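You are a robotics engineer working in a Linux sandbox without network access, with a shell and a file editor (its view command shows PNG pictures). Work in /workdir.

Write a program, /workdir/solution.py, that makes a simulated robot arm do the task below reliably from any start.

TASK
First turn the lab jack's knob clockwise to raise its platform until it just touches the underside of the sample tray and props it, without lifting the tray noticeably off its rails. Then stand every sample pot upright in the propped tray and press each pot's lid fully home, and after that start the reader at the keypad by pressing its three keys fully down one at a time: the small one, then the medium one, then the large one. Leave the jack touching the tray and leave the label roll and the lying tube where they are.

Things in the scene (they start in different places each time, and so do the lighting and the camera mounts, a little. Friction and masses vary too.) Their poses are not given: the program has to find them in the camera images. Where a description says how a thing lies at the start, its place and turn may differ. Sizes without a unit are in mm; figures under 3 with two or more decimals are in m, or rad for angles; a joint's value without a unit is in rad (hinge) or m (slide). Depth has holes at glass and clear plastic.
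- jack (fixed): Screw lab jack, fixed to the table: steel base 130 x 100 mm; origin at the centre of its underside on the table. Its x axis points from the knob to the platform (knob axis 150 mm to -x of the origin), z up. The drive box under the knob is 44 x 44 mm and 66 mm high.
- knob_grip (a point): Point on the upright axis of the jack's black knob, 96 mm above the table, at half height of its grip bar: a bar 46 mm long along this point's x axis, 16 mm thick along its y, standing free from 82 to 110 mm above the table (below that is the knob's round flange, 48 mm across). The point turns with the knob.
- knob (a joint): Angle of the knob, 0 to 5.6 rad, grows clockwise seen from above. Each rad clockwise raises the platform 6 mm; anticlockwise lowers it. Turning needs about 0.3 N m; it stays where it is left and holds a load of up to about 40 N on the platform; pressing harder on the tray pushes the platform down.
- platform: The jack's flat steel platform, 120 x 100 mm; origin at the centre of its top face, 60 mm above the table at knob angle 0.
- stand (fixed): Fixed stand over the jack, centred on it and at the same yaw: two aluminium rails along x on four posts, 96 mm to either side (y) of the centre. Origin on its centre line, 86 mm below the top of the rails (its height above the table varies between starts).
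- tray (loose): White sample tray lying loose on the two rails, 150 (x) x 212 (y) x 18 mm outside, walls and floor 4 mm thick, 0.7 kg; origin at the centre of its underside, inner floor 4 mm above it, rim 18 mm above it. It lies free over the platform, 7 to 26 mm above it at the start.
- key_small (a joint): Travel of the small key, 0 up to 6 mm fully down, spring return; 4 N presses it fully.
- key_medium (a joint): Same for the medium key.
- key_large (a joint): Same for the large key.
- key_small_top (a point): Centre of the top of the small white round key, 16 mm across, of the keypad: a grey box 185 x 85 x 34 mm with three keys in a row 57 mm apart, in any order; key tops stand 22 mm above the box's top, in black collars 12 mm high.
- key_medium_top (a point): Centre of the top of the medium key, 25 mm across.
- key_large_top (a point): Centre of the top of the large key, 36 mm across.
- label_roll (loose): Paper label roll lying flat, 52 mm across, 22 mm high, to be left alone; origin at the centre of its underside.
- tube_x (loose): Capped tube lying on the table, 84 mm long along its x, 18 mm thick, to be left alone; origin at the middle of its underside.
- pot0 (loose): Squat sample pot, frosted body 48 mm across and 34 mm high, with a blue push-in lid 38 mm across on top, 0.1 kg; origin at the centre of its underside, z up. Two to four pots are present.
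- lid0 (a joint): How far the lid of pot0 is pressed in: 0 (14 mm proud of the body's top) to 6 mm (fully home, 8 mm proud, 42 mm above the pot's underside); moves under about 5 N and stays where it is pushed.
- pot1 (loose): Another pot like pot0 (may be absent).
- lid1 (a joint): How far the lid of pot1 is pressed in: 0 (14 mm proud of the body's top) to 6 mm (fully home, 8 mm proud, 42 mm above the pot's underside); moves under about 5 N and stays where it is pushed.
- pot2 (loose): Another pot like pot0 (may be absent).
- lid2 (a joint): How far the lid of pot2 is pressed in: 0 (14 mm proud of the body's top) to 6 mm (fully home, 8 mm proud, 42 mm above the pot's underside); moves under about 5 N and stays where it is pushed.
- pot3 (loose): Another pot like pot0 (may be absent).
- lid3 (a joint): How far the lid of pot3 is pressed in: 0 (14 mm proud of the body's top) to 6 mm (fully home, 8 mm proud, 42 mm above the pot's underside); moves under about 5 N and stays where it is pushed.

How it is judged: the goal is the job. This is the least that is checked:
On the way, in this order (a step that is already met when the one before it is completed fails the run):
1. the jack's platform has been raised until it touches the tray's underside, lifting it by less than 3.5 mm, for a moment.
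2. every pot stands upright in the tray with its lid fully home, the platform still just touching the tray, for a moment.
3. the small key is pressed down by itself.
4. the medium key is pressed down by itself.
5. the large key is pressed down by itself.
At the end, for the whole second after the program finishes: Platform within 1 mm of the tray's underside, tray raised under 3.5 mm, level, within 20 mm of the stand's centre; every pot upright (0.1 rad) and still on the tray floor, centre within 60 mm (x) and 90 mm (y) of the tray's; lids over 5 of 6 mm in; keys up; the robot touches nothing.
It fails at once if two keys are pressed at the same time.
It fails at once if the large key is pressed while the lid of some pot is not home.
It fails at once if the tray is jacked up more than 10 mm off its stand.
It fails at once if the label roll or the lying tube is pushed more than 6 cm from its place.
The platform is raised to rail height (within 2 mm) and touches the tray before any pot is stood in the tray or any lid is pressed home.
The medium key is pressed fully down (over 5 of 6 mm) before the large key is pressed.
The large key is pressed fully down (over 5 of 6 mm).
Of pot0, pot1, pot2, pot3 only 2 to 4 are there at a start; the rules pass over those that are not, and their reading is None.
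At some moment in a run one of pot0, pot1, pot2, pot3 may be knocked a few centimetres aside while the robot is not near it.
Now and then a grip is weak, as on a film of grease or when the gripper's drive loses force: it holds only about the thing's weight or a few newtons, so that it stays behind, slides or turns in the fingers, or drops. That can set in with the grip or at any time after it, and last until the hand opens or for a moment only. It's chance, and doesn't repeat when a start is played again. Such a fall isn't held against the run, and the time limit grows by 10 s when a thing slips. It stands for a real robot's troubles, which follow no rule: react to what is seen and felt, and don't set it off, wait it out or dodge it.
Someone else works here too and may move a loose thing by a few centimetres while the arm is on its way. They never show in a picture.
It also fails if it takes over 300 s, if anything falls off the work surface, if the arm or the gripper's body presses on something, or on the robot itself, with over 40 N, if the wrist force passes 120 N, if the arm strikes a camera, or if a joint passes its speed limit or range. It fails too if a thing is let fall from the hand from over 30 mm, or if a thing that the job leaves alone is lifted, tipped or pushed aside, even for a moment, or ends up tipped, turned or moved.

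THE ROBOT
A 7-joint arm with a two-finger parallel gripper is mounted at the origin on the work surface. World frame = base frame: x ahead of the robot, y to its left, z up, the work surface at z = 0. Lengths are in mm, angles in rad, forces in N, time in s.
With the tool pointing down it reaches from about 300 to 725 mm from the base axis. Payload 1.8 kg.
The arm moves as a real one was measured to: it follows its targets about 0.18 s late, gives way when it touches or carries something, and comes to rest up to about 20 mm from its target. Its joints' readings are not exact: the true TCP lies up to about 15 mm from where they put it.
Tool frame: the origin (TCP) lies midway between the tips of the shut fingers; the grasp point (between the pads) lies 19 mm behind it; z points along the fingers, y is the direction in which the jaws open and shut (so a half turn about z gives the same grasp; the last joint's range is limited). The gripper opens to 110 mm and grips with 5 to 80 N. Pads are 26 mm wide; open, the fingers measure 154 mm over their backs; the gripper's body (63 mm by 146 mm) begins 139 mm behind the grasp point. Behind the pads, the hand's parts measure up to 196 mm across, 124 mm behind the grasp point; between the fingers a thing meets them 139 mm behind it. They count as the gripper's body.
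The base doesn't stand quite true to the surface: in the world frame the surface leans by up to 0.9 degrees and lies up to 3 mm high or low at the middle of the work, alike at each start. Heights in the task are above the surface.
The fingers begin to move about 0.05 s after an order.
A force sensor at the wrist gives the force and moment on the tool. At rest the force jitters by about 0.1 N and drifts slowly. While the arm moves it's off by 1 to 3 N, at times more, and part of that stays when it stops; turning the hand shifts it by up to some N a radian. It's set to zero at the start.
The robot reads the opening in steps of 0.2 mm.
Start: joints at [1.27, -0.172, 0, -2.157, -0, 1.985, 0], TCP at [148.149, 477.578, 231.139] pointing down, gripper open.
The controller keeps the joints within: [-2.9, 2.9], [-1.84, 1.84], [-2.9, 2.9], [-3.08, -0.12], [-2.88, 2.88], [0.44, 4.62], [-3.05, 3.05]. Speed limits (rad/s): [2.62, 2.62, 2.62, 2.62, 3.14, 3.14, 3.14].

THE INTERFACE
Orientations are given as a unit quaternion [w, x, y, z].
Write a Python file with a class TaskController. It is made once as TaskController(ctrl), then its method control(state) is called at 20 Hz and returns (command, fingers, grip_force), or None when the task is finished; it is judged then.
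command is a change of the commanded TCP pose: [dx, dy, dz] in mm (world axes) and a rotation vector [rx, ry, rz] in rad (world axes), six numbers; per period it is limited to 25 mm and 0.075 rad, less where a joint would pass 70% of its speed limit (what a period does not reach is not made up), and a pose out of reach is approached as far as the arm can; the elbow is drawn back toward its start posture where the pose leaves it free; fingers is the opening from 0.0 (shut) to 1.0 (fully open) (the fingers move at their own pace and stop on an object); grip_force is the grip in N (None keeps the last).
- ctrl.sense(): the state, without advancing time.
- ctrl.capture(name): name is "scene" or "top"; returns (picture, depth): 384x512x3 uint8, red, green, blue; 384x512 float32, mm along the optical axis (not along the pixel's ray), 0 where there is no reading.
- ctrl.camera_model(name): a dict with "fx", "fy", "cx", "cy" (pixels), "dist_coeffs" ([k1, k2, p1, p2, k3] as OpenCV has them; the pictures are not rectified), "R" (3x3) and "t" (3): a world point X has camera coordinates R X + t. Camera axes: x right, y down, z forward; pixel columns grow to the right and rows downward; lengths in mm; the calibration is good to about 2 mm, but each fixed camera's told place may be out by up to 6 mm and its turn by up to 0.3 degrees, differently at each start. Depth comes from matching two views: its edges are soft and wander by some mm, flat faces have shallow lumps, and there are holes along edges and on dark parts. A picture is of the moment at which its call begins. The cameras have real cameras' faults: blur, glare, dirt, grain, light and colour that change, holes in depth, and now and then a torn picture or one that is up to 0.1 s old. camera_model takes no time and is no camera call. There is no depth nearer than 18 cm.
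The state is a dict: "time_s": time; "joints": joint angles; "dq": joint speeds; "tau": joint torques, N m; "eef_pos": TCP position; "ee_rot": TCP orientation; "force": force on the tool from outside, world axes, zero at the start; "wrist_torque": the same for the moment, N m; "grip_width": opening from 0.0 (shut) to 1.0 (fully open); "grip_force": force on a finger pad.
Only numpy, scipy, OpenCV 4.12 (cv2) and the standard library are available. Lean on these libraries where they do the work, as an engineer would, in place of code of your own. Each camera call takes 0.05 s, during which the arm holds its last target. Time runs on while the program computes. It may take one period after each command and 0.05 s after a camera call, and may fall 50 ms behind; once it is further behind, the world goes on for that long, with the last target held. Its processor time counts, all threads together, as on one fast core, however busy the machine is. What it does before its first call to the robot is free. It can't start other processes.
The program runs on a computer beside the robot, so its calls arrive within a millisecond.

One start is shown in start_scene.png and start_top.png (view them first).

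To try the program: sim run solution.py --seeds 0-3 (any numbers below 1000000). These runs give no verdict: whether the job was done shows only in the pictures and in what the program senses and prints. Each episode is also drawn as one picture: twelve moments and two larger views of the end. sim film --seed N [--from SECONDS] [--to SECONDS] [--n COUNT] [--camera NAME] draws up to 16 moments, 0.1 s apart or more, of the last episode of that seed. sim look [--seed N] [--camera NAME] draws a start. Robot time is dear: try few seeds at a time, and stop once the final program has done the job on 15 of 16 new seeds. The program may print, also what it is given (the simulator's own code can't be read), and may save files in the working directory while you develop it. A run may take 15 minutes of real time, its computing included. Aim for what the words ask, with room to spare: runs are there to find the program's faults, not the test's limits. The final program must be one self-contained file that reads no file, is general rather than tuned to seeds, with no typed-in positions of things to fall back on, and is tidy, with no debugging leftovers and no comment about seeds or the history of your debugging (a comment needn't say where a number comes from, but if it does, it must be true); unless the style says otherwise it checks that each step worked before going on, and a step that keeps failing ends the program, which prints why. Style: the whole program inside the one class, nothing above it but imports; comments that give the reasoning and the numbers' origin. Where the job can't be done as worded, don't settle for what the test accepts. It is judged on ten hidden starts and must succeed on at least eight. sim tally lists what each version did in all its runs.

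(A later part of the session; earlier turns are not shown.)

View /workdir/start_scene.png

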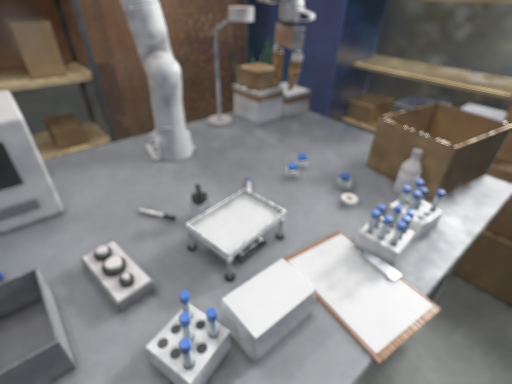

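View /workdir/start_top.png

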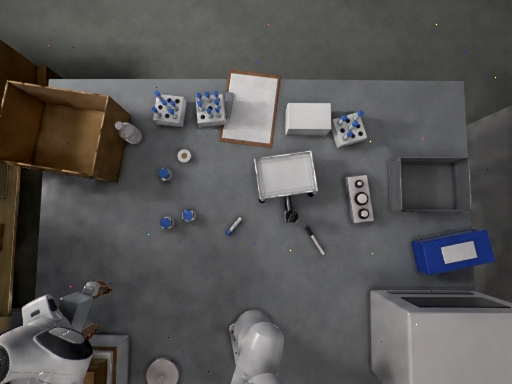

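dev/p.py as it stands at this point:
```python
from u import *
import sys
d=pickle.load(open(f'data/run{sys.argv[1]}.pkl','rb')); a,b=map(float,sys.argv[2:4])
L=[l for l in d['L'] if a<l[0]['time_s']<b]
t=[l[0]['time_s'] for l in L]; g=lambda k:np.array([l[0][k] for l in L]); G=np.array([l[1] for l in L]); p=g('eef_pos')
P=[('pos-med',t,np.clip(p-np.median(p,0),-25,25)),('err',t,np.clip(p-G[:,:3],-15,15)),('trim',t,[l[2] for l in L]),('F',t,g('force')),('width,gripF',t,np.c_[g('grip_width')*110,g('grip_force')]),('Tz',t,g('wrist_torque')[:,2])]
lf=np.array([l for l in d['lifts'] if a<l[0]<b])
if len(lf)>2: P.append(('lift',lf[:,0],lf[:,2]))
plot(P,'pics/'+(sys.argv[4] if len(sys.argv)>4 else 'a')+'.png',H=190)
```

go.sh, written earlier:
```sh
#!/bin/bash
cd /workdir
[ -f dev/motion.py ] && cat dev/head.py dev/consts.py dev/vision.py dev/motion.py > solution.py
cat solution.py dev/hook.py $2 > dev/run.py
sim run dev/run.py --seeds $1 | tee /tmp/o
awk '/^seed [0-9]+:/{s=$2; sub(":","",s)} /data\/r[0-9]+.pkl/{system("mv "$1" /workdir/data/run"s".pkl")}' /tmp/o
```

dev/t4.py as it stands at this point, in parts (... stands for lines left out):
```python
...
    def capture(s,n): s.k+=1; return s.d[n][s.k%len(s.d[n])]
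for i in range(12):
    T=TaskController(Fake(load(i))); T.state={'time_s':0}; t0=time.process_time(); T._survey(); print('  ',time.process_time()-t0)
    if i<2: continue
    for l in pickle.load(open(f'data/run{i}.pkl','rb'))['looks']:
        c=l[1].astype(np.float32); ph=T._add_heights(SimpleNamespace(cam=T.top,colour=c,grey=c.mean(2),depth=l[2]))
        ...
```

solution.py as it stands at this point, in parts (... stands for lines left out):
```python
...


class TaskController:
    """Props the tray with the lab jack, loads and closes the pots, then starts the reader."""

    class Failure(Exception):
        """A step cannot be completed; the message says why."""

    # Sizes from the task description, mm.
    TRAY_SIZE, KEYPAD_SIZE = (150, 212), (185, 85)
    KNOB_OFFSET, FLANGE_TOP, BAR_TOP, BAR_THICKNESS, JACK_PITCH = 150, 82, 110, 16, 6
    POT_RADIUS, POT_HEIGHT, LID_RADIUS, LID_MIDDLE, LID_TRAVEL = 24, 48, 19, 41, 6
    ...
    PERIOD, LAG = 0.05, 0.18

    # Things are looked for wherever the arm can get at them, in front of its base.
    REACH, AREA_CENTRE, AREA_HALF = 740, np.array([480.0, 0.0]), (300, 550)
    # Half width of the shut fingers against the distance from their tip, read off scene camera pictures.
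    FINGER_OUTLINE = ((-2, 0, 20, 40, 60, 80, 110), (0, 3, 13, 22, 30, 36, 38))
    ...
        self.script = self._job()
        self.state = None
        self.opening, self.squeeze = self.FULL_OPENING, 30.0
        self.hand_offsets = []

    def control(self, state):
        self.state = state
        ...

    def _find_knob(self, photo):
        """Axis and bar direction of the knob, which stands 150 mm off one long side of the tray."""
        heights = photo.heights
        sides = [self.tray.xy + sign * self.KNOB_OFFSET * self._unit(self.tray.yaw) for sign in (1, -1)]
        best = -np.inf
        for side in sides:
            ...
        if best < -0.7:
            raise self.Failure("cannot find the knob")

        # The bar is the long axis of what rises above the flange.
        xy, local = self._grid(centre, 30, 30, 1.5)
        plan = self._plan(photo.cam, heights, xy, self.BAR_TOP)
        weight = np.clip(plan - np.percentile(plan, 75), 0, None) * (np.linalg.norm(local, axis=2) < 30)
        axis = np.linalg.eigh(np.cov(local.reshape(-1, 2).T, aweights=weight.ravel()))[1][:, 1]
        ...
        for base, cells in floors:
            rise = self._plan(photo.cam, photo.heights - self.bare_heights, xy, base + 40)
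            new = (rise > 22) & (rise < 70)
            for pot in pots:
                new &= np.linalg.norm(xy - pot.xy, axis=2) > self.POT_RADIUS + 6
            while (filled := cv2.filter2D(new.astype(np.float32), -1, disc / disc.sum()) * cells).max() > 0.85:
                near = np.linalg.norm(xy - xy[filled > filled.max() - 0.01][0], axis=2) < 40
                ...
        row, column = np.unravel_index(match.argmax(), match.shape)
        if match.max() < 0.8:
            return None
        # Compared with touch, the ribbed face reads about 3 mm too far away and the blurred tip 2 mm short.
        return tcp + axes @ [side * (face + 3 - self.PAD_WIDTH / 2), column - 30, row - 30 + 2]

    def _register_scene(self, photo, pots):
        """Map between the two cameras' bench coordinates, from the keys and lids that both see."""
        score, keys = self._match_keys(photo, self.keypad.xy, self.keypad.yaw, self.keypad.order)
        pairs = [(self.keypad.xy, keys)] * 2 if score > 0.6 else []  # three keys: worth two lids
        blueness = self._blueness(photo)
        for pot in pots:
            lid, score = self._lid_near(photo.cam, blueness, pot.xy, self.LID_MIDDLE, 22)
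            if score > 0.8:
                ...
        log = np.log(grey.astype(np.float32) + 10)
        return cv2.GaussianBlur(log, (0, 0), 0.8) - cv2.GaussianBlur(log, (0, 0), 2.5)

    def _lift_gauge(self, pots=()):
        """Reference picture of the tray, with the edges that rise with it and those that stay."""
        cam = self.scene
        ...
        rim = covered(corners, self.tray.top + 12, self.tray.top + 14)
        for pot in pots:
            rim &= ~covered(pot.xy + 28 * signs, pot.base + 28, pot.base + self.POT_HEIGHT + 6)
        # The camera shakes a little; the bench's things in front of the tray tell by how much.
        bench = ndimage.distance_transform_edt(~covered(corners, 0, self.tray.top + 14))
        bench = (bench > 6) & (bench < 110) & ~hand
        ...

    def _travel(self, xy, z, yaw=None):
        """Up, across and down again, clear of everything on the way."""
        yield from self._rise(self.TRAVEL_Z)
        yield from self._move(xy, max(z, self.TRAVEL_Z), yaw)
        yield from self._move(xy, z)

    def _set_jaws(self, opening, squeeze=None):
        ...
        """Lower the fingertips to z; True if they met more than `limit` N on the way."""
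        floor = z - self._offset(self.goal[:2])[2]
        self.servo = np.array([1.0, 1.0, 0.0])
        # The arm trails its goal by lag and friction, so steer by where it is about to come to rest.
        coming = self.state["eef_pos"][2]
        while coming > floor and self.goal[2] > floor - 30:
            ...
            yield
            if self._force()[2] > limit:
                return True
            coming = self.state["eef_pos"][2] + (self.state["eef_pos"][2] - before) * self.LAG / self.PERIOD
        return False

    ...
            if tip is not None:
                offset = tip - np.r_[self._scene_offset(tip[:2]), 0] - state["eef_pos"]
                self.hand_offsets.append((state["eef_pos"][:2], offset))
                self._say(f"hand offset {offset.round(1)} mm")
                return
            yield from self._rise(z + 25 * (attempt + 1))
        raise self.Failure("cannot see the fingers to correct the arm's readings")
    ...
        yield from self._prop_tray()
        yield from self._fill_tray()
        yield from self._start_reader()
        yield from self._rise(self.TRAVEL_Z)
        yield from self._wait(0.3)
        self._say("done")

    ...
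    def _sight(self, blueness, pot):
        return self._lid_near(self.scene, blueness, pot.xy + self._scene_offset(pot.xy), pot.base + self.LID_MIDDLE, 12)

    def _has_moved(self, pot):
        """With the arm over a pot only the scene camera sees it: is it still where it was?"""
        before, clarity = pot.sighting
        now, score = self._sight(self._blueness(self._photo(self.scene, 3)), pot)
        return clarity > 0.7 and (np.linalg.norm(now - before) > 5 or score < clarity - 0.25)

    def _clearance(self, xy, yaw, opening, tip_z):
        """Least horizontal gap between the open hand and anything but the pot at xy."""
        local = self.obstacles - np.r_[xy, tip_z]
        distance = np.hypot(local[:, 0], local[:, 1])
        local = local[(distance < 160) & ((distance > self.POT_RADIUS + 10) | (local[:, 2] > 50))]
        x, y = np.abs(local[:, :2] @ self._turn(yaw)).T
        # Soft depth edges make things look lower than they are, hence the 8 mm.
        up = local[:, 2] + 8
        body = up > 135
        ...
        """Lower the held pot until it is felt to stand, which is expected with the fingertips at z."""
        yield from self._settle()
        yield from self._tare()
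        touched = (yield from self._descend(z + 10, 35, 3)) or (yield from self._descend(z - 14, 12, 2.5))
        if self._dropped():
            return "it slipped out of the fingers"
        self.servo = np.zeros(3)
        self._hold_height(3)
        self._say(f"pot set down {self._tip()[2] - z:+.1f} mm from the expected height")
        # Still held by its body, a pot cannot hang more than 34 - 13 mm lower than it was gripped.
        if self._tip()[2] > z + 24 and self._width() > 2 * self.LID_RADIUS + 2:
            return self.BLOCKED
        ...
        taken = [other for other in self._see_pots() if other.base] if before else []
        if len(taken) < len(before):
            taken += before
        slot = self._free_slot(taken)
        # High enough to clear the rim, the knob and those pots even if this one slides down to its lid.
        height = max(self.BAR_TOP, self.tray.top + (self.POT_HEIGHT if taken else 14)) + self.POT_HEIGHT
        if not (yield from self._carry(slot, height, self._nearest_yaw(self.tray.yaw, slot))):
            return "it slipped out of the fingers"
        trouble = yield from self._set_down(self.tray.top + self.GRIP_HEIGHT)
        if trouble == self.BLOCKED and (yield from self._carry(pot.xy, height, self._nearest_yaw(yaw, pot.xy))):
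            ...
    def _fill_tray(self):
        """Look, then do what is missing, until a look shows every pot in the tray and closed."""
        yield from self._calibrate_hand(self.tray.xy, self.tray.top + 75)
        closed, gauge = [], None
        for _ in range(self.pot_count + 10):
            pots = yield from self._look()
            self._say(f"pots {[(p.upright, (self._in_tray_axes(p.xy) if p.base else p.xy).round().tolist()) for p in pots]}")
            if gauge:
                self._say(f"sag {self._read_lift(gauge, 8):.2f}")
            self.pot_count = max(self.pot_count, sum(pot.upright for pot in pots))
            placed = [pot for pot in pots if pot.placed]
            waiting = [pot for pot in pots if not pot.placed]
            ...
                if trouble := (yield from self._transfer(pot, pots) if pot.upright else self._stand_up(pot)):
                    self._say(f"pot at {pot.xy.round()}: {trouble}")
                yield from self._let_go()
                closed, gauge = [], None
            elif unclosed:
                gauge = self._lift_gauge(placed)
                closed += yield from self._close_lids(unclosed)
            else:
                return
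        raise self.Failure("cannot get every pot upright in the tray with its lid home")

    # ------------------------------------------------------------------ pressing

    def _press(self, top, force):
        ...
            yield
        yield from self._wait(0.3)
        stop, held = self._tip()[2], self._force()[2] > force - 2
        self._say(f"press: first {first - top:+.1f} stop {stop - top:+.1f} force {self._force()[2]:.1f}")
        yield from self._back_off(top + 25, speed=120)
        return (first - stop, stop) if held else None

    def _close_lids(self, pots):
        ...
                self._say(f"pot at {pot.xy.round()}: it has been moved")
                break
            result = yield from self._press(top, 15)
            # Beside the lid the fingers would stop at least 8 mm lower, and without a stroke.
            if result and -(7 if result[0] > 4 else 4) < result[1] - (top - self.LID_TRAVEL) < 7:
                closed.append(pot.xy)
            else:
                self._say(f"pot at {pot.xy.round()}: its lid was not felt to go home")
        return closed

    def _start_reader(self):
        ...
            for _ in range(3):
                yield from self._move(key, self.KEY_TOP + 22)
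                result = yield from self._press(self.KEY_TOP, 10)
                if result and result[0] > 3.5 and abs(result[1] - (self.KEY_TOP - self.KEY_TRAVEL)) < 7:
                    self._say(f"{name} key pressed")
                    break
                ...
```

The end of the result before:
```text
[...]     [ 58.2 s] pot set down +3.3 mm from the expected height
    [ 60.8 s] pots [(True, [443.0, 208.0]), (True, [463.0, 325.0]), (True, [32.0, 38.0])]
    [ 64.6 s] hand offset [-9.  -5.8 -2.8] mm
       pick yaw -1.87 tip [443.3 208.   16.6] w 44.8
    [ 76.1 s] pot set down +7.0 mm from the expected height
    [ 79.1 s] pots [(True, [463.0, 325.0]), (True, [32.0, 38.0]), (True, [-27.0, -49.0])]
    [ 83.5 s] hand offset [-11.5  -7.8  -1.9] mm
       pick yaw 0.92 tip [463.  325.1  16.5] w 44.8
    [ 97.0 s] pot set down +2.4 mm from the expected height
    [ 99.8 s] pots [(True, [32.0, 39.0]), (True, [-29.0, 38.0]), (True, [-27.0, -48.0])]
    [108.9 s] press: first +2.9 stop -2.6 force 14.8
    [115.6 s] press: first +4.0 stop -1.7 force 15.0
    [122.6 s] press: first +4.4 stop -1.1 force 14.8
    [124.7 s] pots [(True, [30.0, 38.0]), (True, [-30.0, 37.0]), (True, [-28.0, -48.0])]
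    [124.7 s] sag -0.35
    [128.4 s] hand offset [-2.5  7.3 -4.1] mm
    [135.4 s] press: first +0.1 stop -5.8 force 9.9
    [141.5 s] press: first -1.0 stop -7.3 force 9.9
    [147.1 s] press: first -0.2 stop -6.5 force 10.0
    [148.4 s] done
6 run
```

```bash
cd /workdir; python3 dev/p.py 12 52 66; cat > dev/wind.py <<'E'
    def _start_reader(s):
        pots=yield from s._look()
        yield from s._travel(s.knob.xy,s.TRAVEL_Z)
        s.opening=50
        yield from s._move(s.knob.xy, s.BAR_TOP + 18, s._nearest_yaw(s.knob.yaw,s.knob.xy)); yield from s._settle(); yield from s._tare()
        yield from s._descend(s.FLANGE_TOP + 8, 30, 5); s.servo=np.zeros(3)
        yield from s._set_jaws(0,50)
        g=s._lift_gauge(pots); q=s.state['joints'][6]; out=[]
        for i in range(14):
            for k in range(8):
                s.goal[3]+=.004; s._yield_sideways(); yield
            out.append(((s.state['joints'][6]-q)*6,s._read_lift(g,4),s.state['wrist_torque'][2]))
        print(np.round(out,2).T)
        yield from s._release_knob()
E
dev/go.sh 11-11 dev/wind.py | grep -A12 -E "sag"
```

View /workdir/pics/a.png

```text
    [ 89.5 s] sag -0.48
    [[-0.06 -0.22 -0.41 -0.6  -0.79 -0.98 -1.17 -1.36 -1.55 -1.74 -1.93 -2.12
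      -2.32 -2.51]
     [-0.03 -0.25 -0.43 -0.63 -0.76 -0.94 -1.01 -1.01 -1.01 -1.   -1.   -0.99
      -1.   -1.01]
     [-0.18 -0.2  -0.17 -0.19 -0.18 -0.19 -0.25 -0.23 -0.24 -0.25 -0.25 -0.25
      -0.25 -0.24]]
       knob felt-seen [ 0.8 -2.2 91.6] F [-1.7 -0.6  4.4] w 13.687782805429865
    [107.7 s] done
    /workdir/data/r8212463.pkl
seed 11 drawn, picture: /workdir/pics/film_40_11.png
1 run
```

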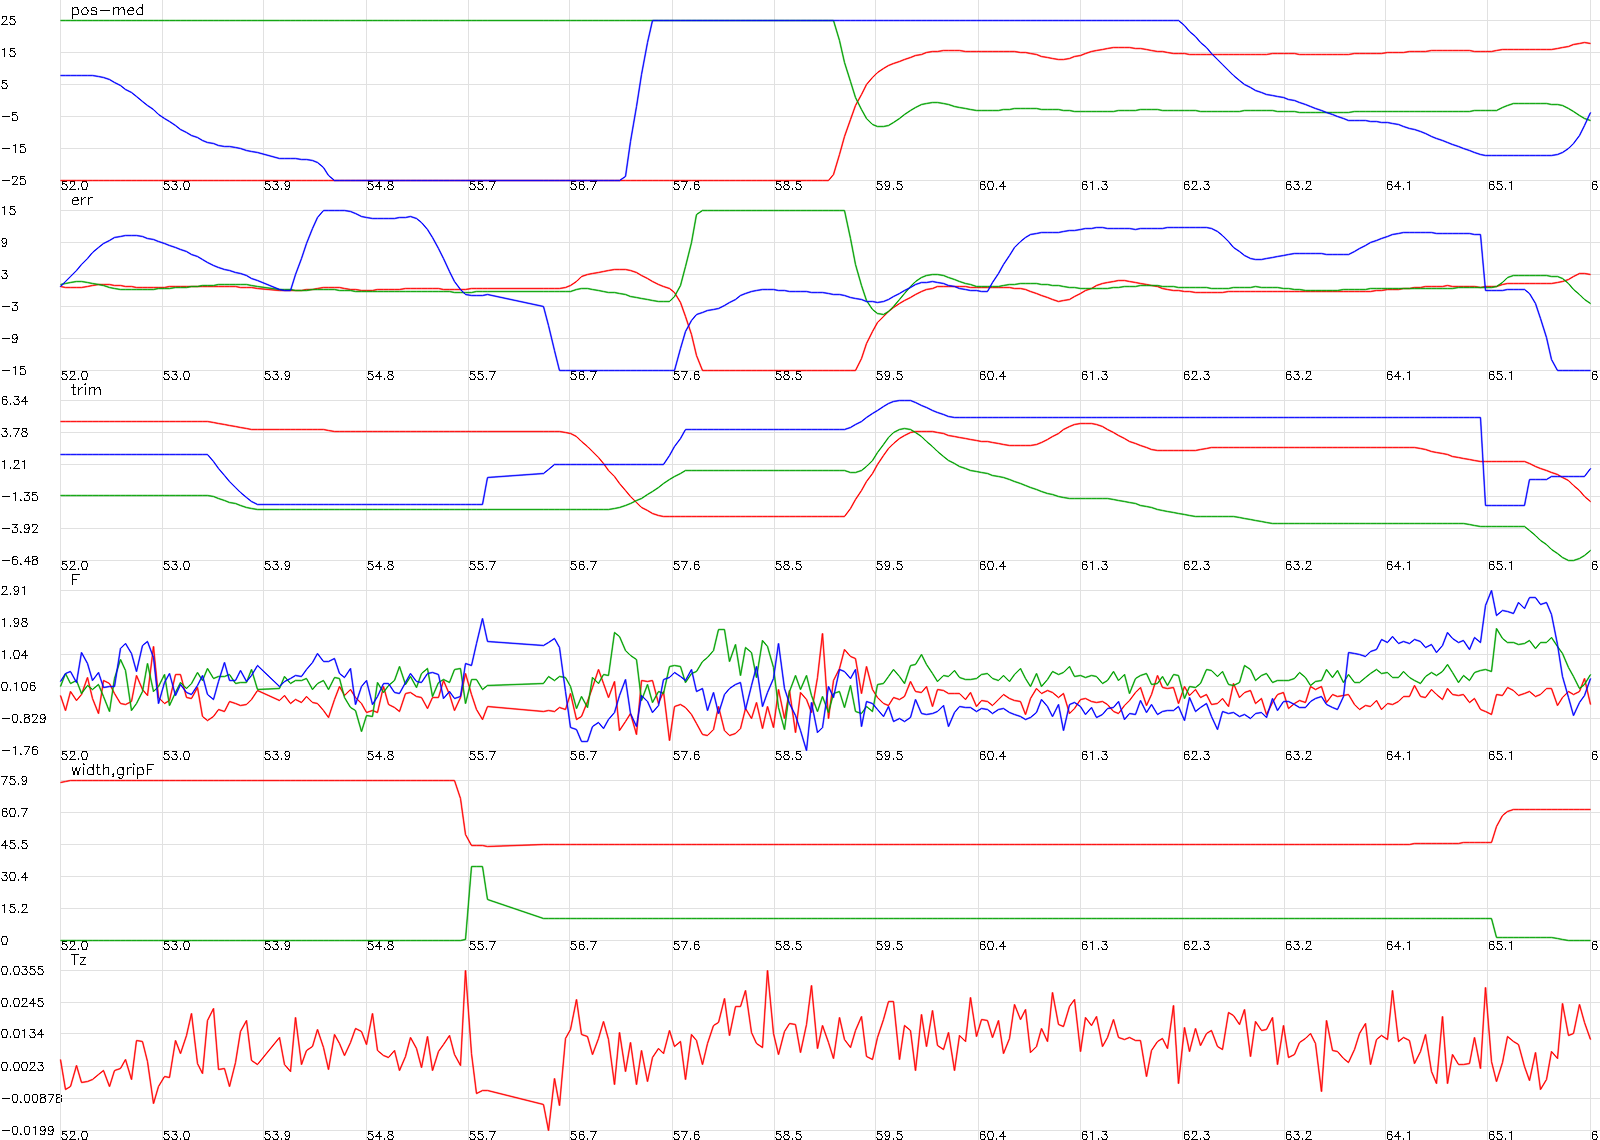

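```bash
cd /workdir; python3 - <<'E'
def rep(a,b):
    global s
    assert s.count(a)==1,(a,s.count(a)); s=s.replace(a,b)
def cut(a,b,new):
    global s
    i=s.index(a); j=s.index(b,i); s=s[:i]+new+s[j:]
s=''.join(open('dev/'+f+'.py').read() for f in('head','consts','vision','motion'))
cut("        # Compared with touch, the ribbed","\n    def _register_scene",'''        # Compared with touching things, the blurred tip looks about 2 mm short.
        return tcp + axes @ [side * (face - self.PAD_WIDTH / 2), column - 30, row - 30 + 2]
''')
rep("def _lift_gauge(self, pots=()):","def _lift_gauge(self):")
cut("        for pot in pots:\n            rim &=","        # The camera shakes","")
cut("        heights = photo.heights\n        sides","        # The bar is the long axis",'''        overlap = 0
        for sign in (1, -1):
            xy, local = self._grid(self.tray.xy + sign * self.KNOB_OFFSET * self._unit(self.tray.yaw), 50, 50, 2)
            plan = self._plan(photo.cam, photo.heights, xy, self.FLANGE_TOP)
            raised = (plan > 60) & (plan < 130) & (np.linalg.norm(local, axis=2) < 50)
            if raised.any() and np.linalg.norm(local[raised].mean(axis=0)) < 25:
                # The knob stands alone, and its outline is that of its 48 mm flange.
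                middle = xy[raised].mean(axis=0)
                flange = np.linalg.norm(xy - middle, axis=2) < 24
                if (share := (raised & flange).sum() / (raised | flange).sum()) > overlap:
                    overlap, centre = share, middle
        if overlap < 0.55:
            raise self.Failure("cannot find the knob")

''')
rep("plan = self._plan(photo.cam, heights, xy, self.BAR_TOP)","plan = self._plan(photo.cam, photo.heights, xy, self.BAR_TOP)")
rep("REACH, AREA_CENTRE, AREA_HALF = 740,","REACH, AREA_CENTRE, AREA_HALF = 760,")
rep('''so steer by where it is about to come to rest.''','''so steer by where it will be in two periods.''')
rep('''coming = self.state["eef_pos"][2] + (self.state["eef_pos"][2] - before) * self.LAG / self.PERIOD''','''coming = self.state["eef_pos"][2] + 2 * (self.state["eef_pos"][2] - before)''')
rep("(yield from self._descend(z - 14, 12, 2.5))","(yield from self._descend(z - 14, 12, 1.6))")
rep('''        touched = (yield from self._descend(z + 10, 35, 3)) or''','''        # The last stretch is slow and the limit low, because a weak grip slides at about 2 N.
        touched = (yield from self._descend(z + 10, 35, 3)) or''')
rep('''        self._say(f"pot set down {self._tip()[2] - z:+.1f} mm from the expected height")\n''','')
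rep('''                self._say(f"hand offset {offset.round(1)} mm")\n''','')
cut('''            self._say(f"pots {[(p.upright''',"            self.pot_count = max(","")
rep("closed, gauge = [], None\n        for","closed = []\n        for")
rep("                closed, gauge = [], None\n","                closed = []\n")
rep("                gauge = self._lift_gauge(placed)\n","")
rep('''            else:
                return
        raise self.Failure("cannot get every''','''            else:
                self._say(f"{len(placed)} pots stand closed in the tray")
                return
        raise self.Failure("cannot get every''')
rep('''        self._say(f"press: first {first - top:+.1f} stop {stop - top:+.1f} force {self._force()[2]:.1f}")\n''','')
cut("    def _has_moved","    def _clearance",'''    def _has_moved(self, pot):
        """With the arm over a pot only the scene camera sees it: is it still where it was?"""
        before, clarity = pot.sighting
        # An alarm for a place where the next look found the pot after all was false, and is not repeated.
        if clarity < 0.7 or any(np.linalg.norm(pot.xy - xy) < 3 for xy in self.alarms):
            return False
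        now, score = self._sight(self._blueness(self._photo(self.scene, 3)), pot)
        moved = np.linalg.norm(now - before) > 5 or score < clarity - 0.25
        if moved:
            self.alarms.append(pot.xy)
        return moved

''')
rep("        self.hand_offsets = []\n","        self.hand_offsets, self.alarms = [], []\n")
rep('''        slot = self._free_slot(taken)
''','''        slot = self._free_slot(taken)
        yield
        if self.state["grip_force"] < 0.6 * self.squeeze:
            return "the grip is too weak to lift it safely"
''')
cut("            # Beside the lid the fingers","            else:\n                self._say(f\"pot at {pot.xy.round()}: its lid",'''            # A stroke that ends on a firm stop is a lid going home. One that was home already shows only by
            # its height: beside it the fingers would stop at least 8 mm lower.
            if result and abs(result.stop - self.lid_stop) < (9 if result.stroke > 4 else 4):
                self.lid_stop = result.stop
                closed.append(pot.xy)
''')
rep("        return (first - stop, stop) if held else None","        return SimpleNamespace(stroke=first - stop, stop=stop) if held else None")
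rep("result[0] > 3.5 and abs(result[1] - (self.KEY_TOP - self.KEY_TRAVEL)) < 7","result.stroke > 3.5 and abs(result.stop - (self.KEY_TOP - self.KEY_TRAVEL)) < 8")
rep('''        closed = []
        for _ in range(self.pot_count''','''        self.lid_stop = self.tray.top + self.LIFT_TARGET + self.POT_HEIGHT - self.LID_TRAVEL
        closed = []
        for _ in range(self.pot_count''')
rep('''        yield from self._rise(self.TRAVEL_Z)
        yield from self._wait(0.3)
        self._say("done")''','''        if sum(pot.placed for pot in (yield from self._look())) < self.pot_count:
            self._say("a pot has been upset meanwhile")
            yield from self._fill_tray()
        self._say("done")''')
rep('''    """Props the tray with the lab jack, loads and closes the pots, then starts the reader."""''','''    """Props the tray with the lab jack, loads and closes the pots, then starts the reader.

    The job is one generator that yields once per control period. Places are in bench coordinates: the
    top camera's world frame, levelled so that the bench is z = 0. The top camera finds the things. The
    scene camera, which still sees under the arm, measures where the fingertips really are and how far
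    the tray has lifted. Whatever is touched is approached by feel.
    """''')
open('solution.py','w').write(s)
E
mkdir -p dev/old; mv dev/head.py dev/consts.py dev/vision.py dev/motion.py dev/old; cat solution.py; sed -i 's/    if i<2: continue/    print(T.knob.xy.round(),T._in_tray_axes(T.knob.xy).round()); continue/' dev/t4.py; python3 dev/t4.py | grep -v tray
```

```text
import itertools
from types import SimpleNamespace

import cv2
import numpy as np
from scipy import ndimage, optimize, special
from scipy.spatial.transform import Rotation


class TaskController:
    """Props the tray with the lab jack, loads and closes the pots, then starts the reader.

    The job is one generator that yields once per control period. Places are in bench coordinates: the
    top camera's world frame, levelled so that the bench is z = 0. The top camera finds the things. The
    scene camera, which still sees under the arm, measures where the fingertips really are and how far
    the tray has lifted. Whatever is touched is approached by feel.
    """

    class Failure(Exception):
        """A step cannot be completed; the message says why."""

    # Sizes from the task description, mm.
    TRAY_SIZE, KEYPAD_SIZE = (150, 212), (185, 85)
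    KNOB_OFFSET, FLANGE_TOP, BAR_TOP, BAR_THICKNESS, JACK_PITCH = 150, 82, 110, 16, 6
    POT_RADIUS, POT_HEIGHT, LID_RADIUS, LID_MIDDLE, LID_TRAVEL = 24, 48, 19, 41, 6
    KEY_SIZES, KEY_PITCH, KEY_TOP, KEY_TRAVEL = (16, 25, 36), 57, 56, 6
    FULL_OPENING, PAD_WIDTH = 110, 26
    PERIOD, LAG = 0.05, 0.18

    # Things are looked for wherever the arm can get at them, in front of its base.
    REACH, AREA_CENTRE, AREA_HALF = 760, np.array([480.0, 0.0]), (300, 550)
    # Half width of the shut fingers against the distance from their tip, read off scene camera pictures.
    FINGER_OUTLINE = ((-2, 0, 20, 40, 60, 80, 110), (0, 3, 13, 22, 30, 36, 38))
    # Tucked in and to the right, the arm leaves the top camera a clear view of the work.
    PARK = np.array([310.0, -150.0, 190.0])
    # The fingertips travel above the knob (110) and the lids in the tray (86 + 4 + 48 at most).
    TRAVEL_Z = 170
    # Fingertips above a pot's underside: the pads cover most of its 34 mm body and keep off the bench.
    GRIP_HEIGHT = 13
    # Enough lift to be sure of contact, and half of the 2 mm allowed above the rails.
    LIFT_TARGET = 1.0
    BLOCKED = "something stands in its place"

    def __init__(self, ctrl):
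        cv2.setNumThreads(1)
        self.ctrl = ctrl
        self.script = self._job()
        self.state = None
        self.opening, self.squeeze = self.FULL_OPENING, 30.0
        self.hand_offsets, self.alarms = [], []

    def control(self, state):
        self.state = state
        try:
            next(self.script)
        except StopIteration:
            return None
        except self.Failure as failure:
            self._say(f"giving up: {failure}")
            return None
        return self._command(), self.opening / self.FULL_OPENING, self.squeeze

    def _say(self, text):
        print(f"[{self.state['time_s']:5.1f} s] {text}")

    # ------------------------------------------------------------------ cameras

    @staticmethod
    def _unit(angle):
        return np.array([np.cos(angle), np.sin(angle)])

    @staticmethod
    def _turn(angle):
        """2-D rotation matrix."""
        return np.array([[np.cos(angle), -np.sin(angle)], [np.sin(angle), np.cos(angle)]])

    def _load_camera(self, name):
        model = self.ctrl.camera_model(name)
        matrix = np.array([[model["fx"], 0, model["cx"]], [0, model["fy"], model["cy"]], [0, 0, 1]])
        dist, rot = np.asarray(model["dist_coeffs"], float), np.asarray(model["R"], float)
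        pixels = np.dstack(np.meshgrid(np.arange(512.0), np.arange(384.0))).reshape(-1, 1, 2)
        flat = cv2.undistortPoints(pixels, matrix, dist).reshape(384, 512, 2)
        return SimpleNamespace(name=name, matrix=matrix, dist=dist, rot=rot, origin=-rot.T @ model["t"],
                               rays=np.dstack([flat, np.ones((384, 512))]))

    @staticmethod
    def _shift_camera(cam, rot, shift):
        """Re-express a camera in the frame X' = rot X + shift."""
        cam.origin = rot @ cam.origin + shift
        cam.rot = cam.rot @ rot.T

    @staticmethod
    def _project(cam, points):
        points = np.asarray(points, float)
        local = (points.reshape(-1, 3) - cam.origin) @ cam.rot.T
        x, y = local[:, 0] / local[:, 2], local[:, 1] / local[:, 2]
        # OpenCV's lens model, spelt out because projectPoints is slow on whole maps.
        k1, k2, p1, p2, k3 = cam.dist
        r2 = x * x + y * y
        radial = 1 + r2 * (k1 + r2 * (k2 + r2 * k3))
        bent = np.c_[x * radial + 2 * p1 * x * y + p2 * (r2 + 2 * x * x),
                     y * radial + 2 * p2 * x * y + p1 * (r2 + 2 * y * y)]
        return (bent @ cam.matrix[:2, :2].T + cam.matrix[:2, 2]).reshape(points.shape[:-1] + (2,))

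    def _photo(self, cam, count):
        """Several frames merged, which removes grain, flicker and the odd torn picture."""
        pictures, depths = zip(*(self.ctrl.capture(cam.name) for _ in range(count)))
        depths = np.sort(depths, axis=0)
        valid = (depths > 0).sum(axis=0)
        # Holes (0) sort first, so the readings' middle half lies at the end of the stack.
        rank = np.arange(count)[:, None, None]
        keep = (rank >= count - valid + valid // 4) & (rank < count - valid // 4)
        depth = (depths * keep).sum(axis=0) / np.maximum(keep.sum(axis=0), 1)
        depth[2 * valid < count] = np.nan
        colour = np.sort(pictures, axis=0)[count // 4:count - count // 4].mean(axis=0, dtype=np.float32)
        return SimpleNamespace(cam=cam, colour=colour, grey=colour.mean(axis=2), depth=depth)

    @staticmethod
    def _points(photo):
        return photo.cam.origin + (photo.cam.rays * photo.depth[..., None]) @ photo.cam.rot

    @staticmethod
    def _add_heights(photo):
        """Give the photo the height of every pixel; holes take the nearest reading."""
        cam = photo.cam
        height = cam.origin[2] + (cam.rays @ cam.rot[:, 2]) * photo.depth
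        nearest = ndimage.distance_transform_edt(np.isnan(height), return_distances=False, return_indices=True)
        photo.heights = height[tuple(nearest)].astype(np.float32)
        return photo

    def _grid(self, centre, half_x, half_y, step, yaw=0.0):
        """Bench xy of a rectangular grid, and the same points in the grid's own axes."""
        local = np.dstack(np.meshgrid(np.arange(-half_x, half_x + step / 2, step),
                                      np.arange(-half_y, half_y + step / 2, step), indexing="ij"))
        return local @ self._turn(yaw).T + centre, local

    def _plan(self, cam, image, xy, z):
        """The image resampled on the plane at height z: whatever lies in it shows in true shape and place."""
        pixels = self._project(cam, np.dstack([xy, np.broadcast_to(z, xy.shape[:2])])).astype(np.float32)
        return cv2.remap(image, pixels, None, cv2.INTER_LINEAR, borderMode=cv2.BORDER_REPLICATE)

    def _level(self, photo):
        """Correct the camera's pose so that the bench it sees is z = 0."""
        points = self._points(photo)[::2, ::2].reshape(-1, 3)
        reach = np.hypot(points[:, 0], points[:, 1])
        points = points[(reach < self.REACH) & (points[:, 0] > 200) & (np.abs(points[:, 2]) < 30)]
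        middle = points.mean(axis=0)
        design = np.c_[points[:, :2] - middle[:2], np.ones(len(points))]
        plane = np.array([0, 0, np.median(points[:, 2])])
        for tolerance in (12, 6, 4, 3):
            near = np.abs(points[:, 2] - design @ plane) < tolerance
            plane = np.linalg.lstsq(design[near], points[near, 2], rcond=None)[0]
        rot = Rotation.from_rotvec([-plane[1], plane[0], 0]).as_matrix()
        self._shift_camera(photo.cam, rot, np.r_[middle[:2], 0] - rot @ np.r_[middle[:2], plane[2]])

    # ------------------------------------------------------------------ finding things

    def _find_block(self, photo, size, low, high, what):
        """The rectangle of this size whose top lies between two heights: centre, yaw and top height."""
        heights, step = photo.heights, 5.0
        xy, _ = self._grid(self.AREA_CENTRE, *self.AREA_HALF, step)
        plan = self._plan(photo.cam, heights, xy, (low + high) / 2)
        band = ((plan > low) & (plan < high)).astype(np.float32)
        half = np.array(size) / 2
        radius = step * np.ceil((np.hypot(*half) + 25) / step)
        score = -np.inf
        for angle in np.arange(0, np.pi, np.pi / 30):
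            turned, _ = self._grid(0, radius, radius, step, -angle)
            outside = (np.abs(turned) - half).max(axis=2)
            face, surround = outside < -4, (outside > 6) & (outside < 20)
            match = cv2.filter2D(band, -1, face / face.sum() - surround / surround.sum(),
                                 borderType=cv2.BORDER_CONSTANT)
            if match.max() > score:
                score, yaw, centre = match.max(), angle, xy.reshape(-1, 2)[match.argmax()]
        if score < 0.6:
            raise self.Failure(f"cannot find the {what}")
        top = np.median(self._plan(photo.cam, heights, self._grid(centre, *(half - 12), 3, yaw)[0], (low + high) / 2))
        return self._fit_block(photo, size, SimpleNamespace(xy=centre, yaw=yaw, top=float(top)))

    def _fit_block(self, photo, size, guess):
        """Refine a block's place on its outline, modelled with the soft edges that the depth has."""
        half = np.array(size) / 2
        xy, _ = self._grid(guess.xy, *(half + 20), 2.5, guess.yaw)
        filled = np.clip(self._plan(photo.cam, photo.heights, xy, guess.top) / guess.top, 0, 1)

        def misfit(p):
            outside = np.abs((xy - p[:2]) @ self._turn(p[2])) - half - p[3]
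            return (special.expit(-outside / 2.5).prod(axis=2) - filled).ravel()

        fit = optimize.least_squares(misfit, np.r_[guess.xy, guess.yaw, 0], loss="soft_l1", f_scale=0.2,
                                     x_scale=[1, 1, 0.01, 1]).x
        return SimpleNamespace(xy=fit[:2], yaw=fit[2], top=guess.top)

    def _find_knob(self, photo):
        """Axis and bar direction of the knob, which stands 150 mm off one long side of the tray."""
        overlap = 0
        for sign in (1, -1):
            xy, local = self._grid(self.tray.xy + sign * self.KNOB_OFFSET * self._unit(self.tray.yaw), 50, 50, 2)
            plan = self._plan(photo.cam, photo.heights, xy, self.FLANGE_TOP)
            raised = (plan > 60) & (plan < 130) & (np.linalg.norm(local, axis=2) < 50)
            if raised.any() and np.linalg.norm(local[raised].mean(axis=0)) < 25:
                # The knob stands alone, and its outline is that of its 48 mm flange.
                middle = xy[raised].mean(axis=0)
                flange = np.linalg.norm(xy - middle, axis=2) < 24
                if (share := (raised & flange).sum() / (raised | flange).sum()) > overlap:
                    overlap, centre = share, middle
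        if overlap < 0.55:
            raise self.Failure("cannot find the knob")

        # The bar is the long axis of what rises above the flange.
        xy, local = self._grid(centre, 30, 30, 1.5)
        plan = self._plan(photo.cam, photo.heights, xy, self.BAR_TOP)
        weight = np.clip(plan - np.percentile(plan, 75), 0, None) * (np.linalg.norm(local, axis=2) < 30)
        axis = np.linalg.eigh(np.cov(local.reshape(-1, 2).T, aweights=weight.ravel()))[1][:, 1]
        return SimpleNamespace(xy=centre, yaw=np.arctan2(axis[1], axis[0]))

    def _match_keys(self, photo, centre, yaw, order):
        """Match a drawing of the three keys, as this camera would see them: (score, centre of the row)."""
        xy, _ = self._grid(centre, 100, 48, 1, yaw)
        seen = self._plan(photo.cam, photo.grey, xy, self.KEY_TOP)
        margin = 18
        inner = xy[margin:-margin, margin:-margin]
        drawing = np.full(inner.shape[:2], 0.7, np.float32)
        # Stacked discs: black collars (about 6 mm wide in the pictures), shaded sides, white tops.
        layers = [(z, 6, 0.1) for z in range(34, 47, 2)] + [(z, 0, 0.55) for z in range(48, 56, 2)] + [(56, 0, 1)]
        eye = photo.cam.origin
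        for z, border, shade in layers:
            hit = eye[:2] + (inner - eye[:2]) * (eye[2] - z) / (eye[2] - self.KEY_TOP)
            for place, diameter in zip((-1, 0, 1), order):
                key = centre + place * self.KEY_PITCH * self._unit(yaw)
                drawing[np.linalg.norm(hit - key, axis=2) < diameter / 2 + border] = shade
        match = cv2.matchTemplate(seen, cv2.GaussianBlur(drawing, (0, 0), 2), cv2.TM_CCOEFF_NORMED)
        row, column = np.unravel_index(match.argmax(), match.shape)
        return match.max(), centre + self._turn(yaw) @ [row - margin, column - margin]

    def _find_keypad(self, above, aslant):
        """The box is found by its height; both cameras vote on the keys' order, as glare can blind one."""
        box = self._find_block(above, self.KEYPAD_SIZE, 20, 64, "keypad")
        votes = {order: sum(self._match_keys(photo, box.xy, box.yaw, order)[0] for photo in (above, aslant))
                 for order in itertools.permutations(self.KEY_SIZES)}
        second, order = sorted(votes, key=votes.get)[-2:]
        if votes[order] < 1.1 or votes[order] < votes[second] + 0.2:
            raise self.Failure("cannot tell the keys apart")
        score, centre, yaw = max(((*self._match_keys(above, box.xy, yaw, order), yaw)
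                                  for yaw in box.yaw + np.linspace(-0.06, 0.06, 5)), key=lambda match: match[0])
        if score < 0.7:
            centre, yaw = box.xy, box.yaw
        keys = [centre + (order.index(size) - 1) * self.KEY_PITCH * self._unit(yaw) for size in self.KEY_SIZES]
        return SimpleNamespace(xy=centre, yaw=yaw, order=order, keys=keys)

    @staticmethod
    def _blueness(photo):
        """How much bluer than its surroundings each pixel is, whatever the light's colour."""
        red, green, blue = np.moveaxis(photo.colour, 2, 0)
        share = (blue - red) / (blue + red + 30)
        around = cv2.medianBlur(np.clip(128 + 250 * share, 0, 255).astype(np.uint8), 41)
        return share - (around.astype(np.float32) - 128) / 250

    def _lid_near(self, cam, blueness, guess, z, search):
        """Centre and match score of the blue 38 mm disc at height z within `search` of a guess."""
        xy, _ = self._grid(guess, 28 + search, 28 + search, 1)
        radius = np.linalg.norm(self._grid(0, 28, 28, 1)[1], axis=2)
        disc = special.expit((self.LID_RADIUS - radius) / 2).astype(np.float32)
        match = cv2.matchTemplate(self._plan(cam, blueness, xy, z), disc, cv2.TM_CCOEFF_NORMED)
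        return xy[28:-28, 28:-28].reshape(-1, 2)[match.argmax()], match.max()

    def _in_tray_axes(self, xy):
        return (xy - self.tray.xy) @ self._turn(self.tray.yaw)

    def _floors(self):
        """A 3 mm grid, and the two floors a pot may stand on: the bench and the tray, each with its cells."""
        xy, _ = self._grid(self.AREA_CENTRE, *self.AREA_HALF, 3)
        outside = (np.abs(self._in_tray_axes(xy)) - np.array(self.TRAY_SIZE) / 2).max(axis=2)
        return xy, ((0, (outside > 10) & (np.linalg.norm(xy, axis=2) < self.REACH)), (self.tray.top, outside < 0))

    def _pot(self, xy, base, upright=True):
< truncated lines 277-780 >
...he next look found the pot after all was false, and is not repeated.
        if clarity < 0.7 or any(np.linalg.norm(pot.xy - xy) < 3 for xy in self.alarms):
            return False
        now, score = self._sight(self._blueness(self._photo(self.scene, 3)), pot)
        moved = np.linalg.norm(now - before) > 5 or score < clarity - 0.25
        if moved:
            self.alarms.append(pot.xy)
        return moved

    def _clearance(self, xy, yaw, opening, tip_z):
        """Least horizontal gap between the open hand and anything but the pot at xy."""
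        local = self.obstacles - np.r_[xy, tip_z]
        distance = np.hypot(local[:, 0], local[:, 1])
        local = local[(distance < 160) & ((distance > self.POT_RADIUS + 10) | (local[:, 2] > 50))]
        x, y = np.abs(local[:, :2] @ self._turn(yaw)).T
        # Soft depth edges make things look lower than they are, hence the 8 mm.
        up = local[:, 2] + 8
        body = up > 135
        half_x = np.where(body, 32, self.PAD_WIDTH / 2)
        half_y = np.where(body, 98, opening / 2 + np.interp(up, *self.FINGER_OUTLINE))
        gaps = np.hypot(np.clip(x - half_x, 0, None), np.clip(y - half_y, 0, None))
        return gaps[up > 0].min(initial=100)

    def _plan_grasp(self, pot):
        """Jaw direction and opening with the most room.

        Given room, the jaws close along the scene camera's line of sight: the hand's place is least sure
        that way, and closing jaws centre the pot.
        """
        towards = self.scene.origin[:2] - pot.xy
        options = []
        for opening, bonus in ((76, 6), (64, 0)):
            for angle in np.arange(12) * np.pi / 12:
                yaw = self._nearest_yaw(np.arctan2(towards[1], towards[0]) + angle, pot.xy)
                room = self._clearance(pot.xy, yaw, opening, pot.base + self.GRIP_HEIGHT)
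                options.append((min(room, 20) + bonus - 4 * abs(np.cos(angle)), yaw, opening))
        return max(options)[1:]

    def _free_slot(self, taken):
        """A place in the tray for the next pot, with room for it and for a finger on either side."""
        # Four homes over the 120 x 100 mm platform; other spots serve when a pot has been knocked into one.
        homes = np.array([[31, 43], [-31, -43], [-31, 43], [31, -43]])
        spots = self._grid(0, 39, 65, 2)[1].reshape(-1, 2)
        cost = np.min(np.linalg.norm(spots[:, None] - homes, axis=2) + 0.1 * np.arange(4), axis=1)
        for other in taken:
            x, y = np.abs(spots - self._in_tray_axes(other.xy)).T
            to_pot = np.hypot(x, y) - 2 * self.POT_RADIUS
            to_finger = np.hypot(np.clip(x - 13, 0, None), np.clip(y - 42, 0, None)) - self.POT_RADIUS
            cost += 10 * np.clip(10 - np.minimum(to_pot, to_finger), 0, None)
        return self.tray.xy + self._turn(self.tray.yaw) @ spots[cost.argmin()]

    def _grasp(self, z):
        """Lower the open fingers to z and close them on a pot; returns what went wrong, if anything."""
        yield from self._tare()
        if (yield from self._descend(z, 60, 5)):
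            if self._tip()[2] > z + 8:
                return "the fingers met something on the way down"
            self._hold_height(10)
        self.servo = np.zeros(3)
        # The pads give, so the width reads about 3 mm under the pot's.
        width = yield from self._set_jaws(0, 35)
        return None if abs(width + 3 - 2 * self.POT_RADIUS) < 5 else f"the fingers closed to {width:.0f} mm"

    def _dropped(self):
        """A sliding pot may still hang by its lid; anything narrower is an empty hand."""
        return self.opening == 0 and self._width() < 2 * self.LID_RADIUS - 8

    def _set_down(self, z):
        """Lower the held pot until it is felt to stand, which is expected with the fingertips at z."""
        yield from self._settle()
        yield from self._tare()
        # The last stretch is slow and the limit low, because a weak grip slides at about 2 N.
        touched = (yield from self._descend(z + 10, 35, 3)) or (yield from self._descend(z - 14, 12, 1.6))
        if self._dropped():
            return "it slipped out of the fingers"
        self.servo = np.zeros(3)
        self._hold_height(3)
        # Still held by its body, a pot cannot hang more than 34 - 13 mm lower than it was gripped.
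        if self._tip()[2] > z + 24 and self._width() > 2 * self.LID_RADIUS + 2:
            return self.BLOCKED
        return None if touched else "it was not felt to stand"

    def _let_go(self):
        """Open, unless the hand is empty and would only shove things, and rise clear."""
        if not self._dropped():
            yield from self._set_jaws(max(self.opening, 62))
        yield from self._back_off(self._tip()[2] + 45, speed=100)

    def _carry(self, xy, z, yaw, tilt=0.0):
        """Up to z and across with a pot; False as soon as it is lost."""
        return ((yield from self._back_off(z, speed=200, abort=self._dropped))
                and (yield from self._move(xy, z, yaw, tilt, abort=self._dropped)))

    def _transfer(self, pot, pots):
        """Take one upright pot into the tray; returns what went wrong, if anything."""
        hover = pot.base + self.POT_HEIGHT + 45
        yaw, opening = self._plan_grasp(pot)
        if min(np.linalg.norm(place - pot.xy) for place, _ in self.hand_offsets) > 60:
            yield from self._calibrate_hand(pot.xy, hover + 25)
        else:
            yield from self._travel(pot.xy, hover + 25, self._nearest_yaw(yaw, pot.xy))
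        self.opening = opening
        yield from self._move(pot.xy, hover, self._nearest_yaw(yaw, pot.xy))
        yield from self._settle(2)
        if self._has_moved(pot):
            return "it has been moved"
        if trouble := (yield from self._grasp(pot.base + self.GRIP_HEIGHT)):
            return trouble

        # Pots in the tray may have been knocked since the last look; if the arm hides some, mind both views.
        before = [other for other in pots if other.base and other is not pot]
        taken = [other for other in self._see_pots() if other.base] if before else []
        if len(taken) < len(before):
            taken += before
        slot = self._free_slot(taken)
        yield
        if self.state["grip_force"] < 0.6 * self.squeeze:
            return "the grip is too weak to lift it safely"
        # High enough to clear the rim, the knob and those pots even if this one slides down to its lid.
        height = max(self.BAR_TOP, self.tray.top + (self.POT_HEIGHT if taken else 14)) + self.POT_HEIGHT
        if not (yield from self._carry(slot, height, self._nearest_yaw(self.tray.yaw, slot))):
            return "it slipped out of the fingers"
        trouble = yield from self._set_down(self.tray.top + self.GRIP_HEIGHT)
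        if trouble == self.BLOCKED and (yield from self._carry(pot.xy, height, self._nearest_yaw(yaw, pot.xy))):
            yield from self._move(pot.xy, pot.base + self.POT_HEIGHT + 15, speed=150)
            yield from self._set_down(pot.base + self.GRIP_HEIGHT)
        return trouble

    def _clear_spot(self, tilt):
        """Place on the bench and yaw with the most room for a pot and for the hand leaning over at this tilt."""
        points, options = self.obstacles[::3], []
        for radius, azimuth, turn in itertools.product((420, 480, 540), np.arange(-0.7, 0.9, 0.1), range(-2, 3)):
            xy = radius * self._unit(azimuth)
            back = self._attitude(azimuth + turn, tilt).apply([0, 0, -1])
            # The wrist, some 320 mm behind the tips, has to stay within the arm's reach.
            if 320 < np.linalg.norm(xy + 320 * back[:2]) < 620:
                local = points - np.r_[xy, 17]
                along = np.clip(local @ back, 0, 400)
                girth = np.interp(along, (0, 120, 140), (45, 65, 100))
                options.append(((np.linalg.norm(local - along[:, None] * back, axis=1) - girth).min(),
                                azimuth + turn, tuple(xy)))
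        _, yaw, xy = max(options)
        return np.array(xy), yaw

    def _stand_up(self, pot):
        """Grip a fallen pot with the hand leaning towards its lid, lean the other way and set it on the bench.

        A squat pot rights itself from the last few degrees. One that stood on its lid ends up lying,
        and is stood up in the next round.
        """
        azimuth, way = np.arctan2(pot.xy[1], pot.xy[0]), self._lid_direction(self.view, pot)
        centre, z = pot.xy, pot.base + self.POT_RADIUS - 5
        if way is None:
            way, z = azimuth + np.pi, z + 6
        else:
            centre = centre - 8 * self._unit(way)  # the middle of the body, without the lid
        yaw = azimuth + (way - azimuth + np.pi / 2) % np.pi - np.pi / 2
        sign = np.sign(np.cos(way - yaw))
        # Leaning outward takes the wrist farther from the base, so lean less near the end of the reach.
        lean = np.arcsin(np.clip((700 - np.linalg.norm(centre)) / (320 * max(np.cos(way - azimuth), 0.1)), 0.1, 0.55))
        yield from self._calibrate_hand(centre, pot.base + self.POT_HEIGHT + 70)
        self.opening = 72
        yield from self._move(centre, pot.base + self.POT_HEIGHT + 45, yaw, sign * lean)
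        yield from self._settle(2)
        if trouble := (yield from self._grasp(z)):
            return trouble
        tilt = -sign * min(1.45 - lean, 0.95)
        spot, yaw = self._clear_spot(tilt)
        if not (yield from self._carry(spot, self.TRAVEL_Z + 10, yaw, tilt)):
            return "it slipped out of the fingers"
        yield from self._move(spot, 60, yaw, tilt, speed=150)
        return (yield from self._set_down(18))

    def _fill_tray(self):
        """Look, then do what is missing, until a look shows every pot in the tray and closed."""
        yield from self._calibrate_hand(self.tray.xy, self.tray.top + 75)
        self.lid_stop = self.tray.top + self.LIFT_TARGET + self.POT_HEIGHT - self.LID_TRAVEL
        closed = []
        for _ in range(self.pot_count + 10):
            pots = yield from self._look()
            self.pot_count = max(self.pot_count, sum(pot.upright for pot in pots))
            placed = [pot for pot in pots if pot.placed]
            waiting = [pot for pot in pots if not pot.placed]
            # A closed pot that has been knocked aside is no longer recognised, and is simply pressed again.
            unclosed = [pot for pot in placed if all(np.linalg.norm(pot.xy - xy) > 8 for xy in closed)]
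            if len(placed) < self.pot_count:
                if not waiting:
                    raise self.Failure("a pot is nowhere to be seen within reach")
                # First what blocks the tray, then the nearest upright pot, so that none is carried over another.
                pot = min(waiting, key=lambda pot: (not pot.base, not pot.upright, np.linalg.norm(pot.xy - self.tray.xy)))
                if trouble := (yield from self._transfer(pot, pots) if pot.upright else self._stand_up(pot)):
                    self._say(f"pot at {pot.xy.round()}: {trouble}")
                yield from self._let_go()
                closed = []
            elif unclosed:
                closed += yield from self._close_lids(unclosed)
            else:
                self._say(f"{len(placed)} pots stand closed in the tray")
                return
        raise self.Failure("cannot get every pot upright in the tray with its lid home")

    # ------------------------------------------------------------------ pressing

    def _press(self, top, force):
        """Press with the shut fingers on something `top` high.

        Returns how far it gave after the first touch and the height of its stop, or None if nothing stopped it.
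        """
        yield from self._settle()
        yield from self._tare()
        if not (yield from self._descend(top + 8, 35, 4)):
            yield from self._descend(top - 14, 10, 1.5)
        first = self._tip()[2]
        self.servo = np.zeros(3)
        for _ in range(80):
            lacking = force - self._force()[2]
            if lacking < 0.5 or self._tip()[2] < top - 16:
                break
            # The arm is about 1.3 N/mm stiff, so these steps add under 1 N each.
            self.goal[2] -= np.clip(0.1 * lacking, 0.3, 0.6)
            yield
        yield from self._wait(0.3)
        stop, held = self._tip()[2], self._force()[2] > force - 2
        yield from self._back_off(top + 25, speed=120)
        return SimpleNamespace(stroke=first - stop, stop=stop) if held else None

    def _close_lids(self, pots):
        """Press the lids with 15 N: three times what moves them, and well under the 40 N the jack holds.

        Returns the places of the pots that are known to be closed.
        """
        self.opening, closed = 0, []
        top = self.tray.top + self.POT_HEIGHT
        for pot in pots:
            yield from self._move(pot.xy, top + 40, self._nearest_yaw(self.tray.yaw, pot.xy))
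            if self._has_moved(pot):
                self._say(f"pot at {pot.xy.round()}: it has been moved")
                break
            result = yield from self._press(top, 15)
            # A stroke that ends on a firm stop is a lid going home. One that was home already shows only by
            # its height: beside it the fingers would stop at least 8 mm lower.
            if result and abs(result.stop - self.lid_stop) < (9 if result.stroke > 4 else 4):
                self.lid_stop = result.stop
                closed.append(pot.xy)
            else:
                self._say(f"pot at {pot.xy.round()}: its lid was not felt to go home")
        return closed

    def _start_reader(self):
        """Press each key with 10 N (4 N is needed); a stroke ending at the right height shows that it went down."""
        yield from self._calibrate_hand(self.keypad.xy, self.KEY_TOP + 50)
        for name, key in zip(("small", "medium", "large"), self.keypad.keys):
            for _ in range(3):
                yield from self._move(key, self.KEY_TOP + 22)
                result = yield from self._press(self.KEY_TOP, 10)
                if result and result.stroke > 3.5 and abs(result.stop - (self.KEY_TOP - self.KEY_TRAVEL)) < 8:
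                    self._say(f"{name} key pressed")
                    break
                yield from self._calibrate_hand(key, self.KEY_TOP + 50)
            else:
                raise self.Failure(f"the {name} key does not go down")
   0.8574951559999997
[444.  -8.] [149.   6.]
   1.1848444599999999
[450.   2.] [-151.    3.]
   0.901760087
[426. -93.] [149.   2.]
   0.8486101369999997
[465. -58.] [-154.    4.]
   1.246344347
[462. -68.] [154.  -2.]
   1.1916069140000003
[431. -14.] [146.   5.]
   1.3183349159999995
[ 443. -104.] [149.  -2.]
   1.256039745999999
[470. -27.] [154.  -1.]
   1.165416981
[466. -65.] [-145.   -2.]
   1.218983891999999
[458. -53.] [-146.   -1.]
   0.9179446670000004
[454. -29.] [146.   8.]
   0.7698130719999998
[494.  10.] [154.   2.]
```

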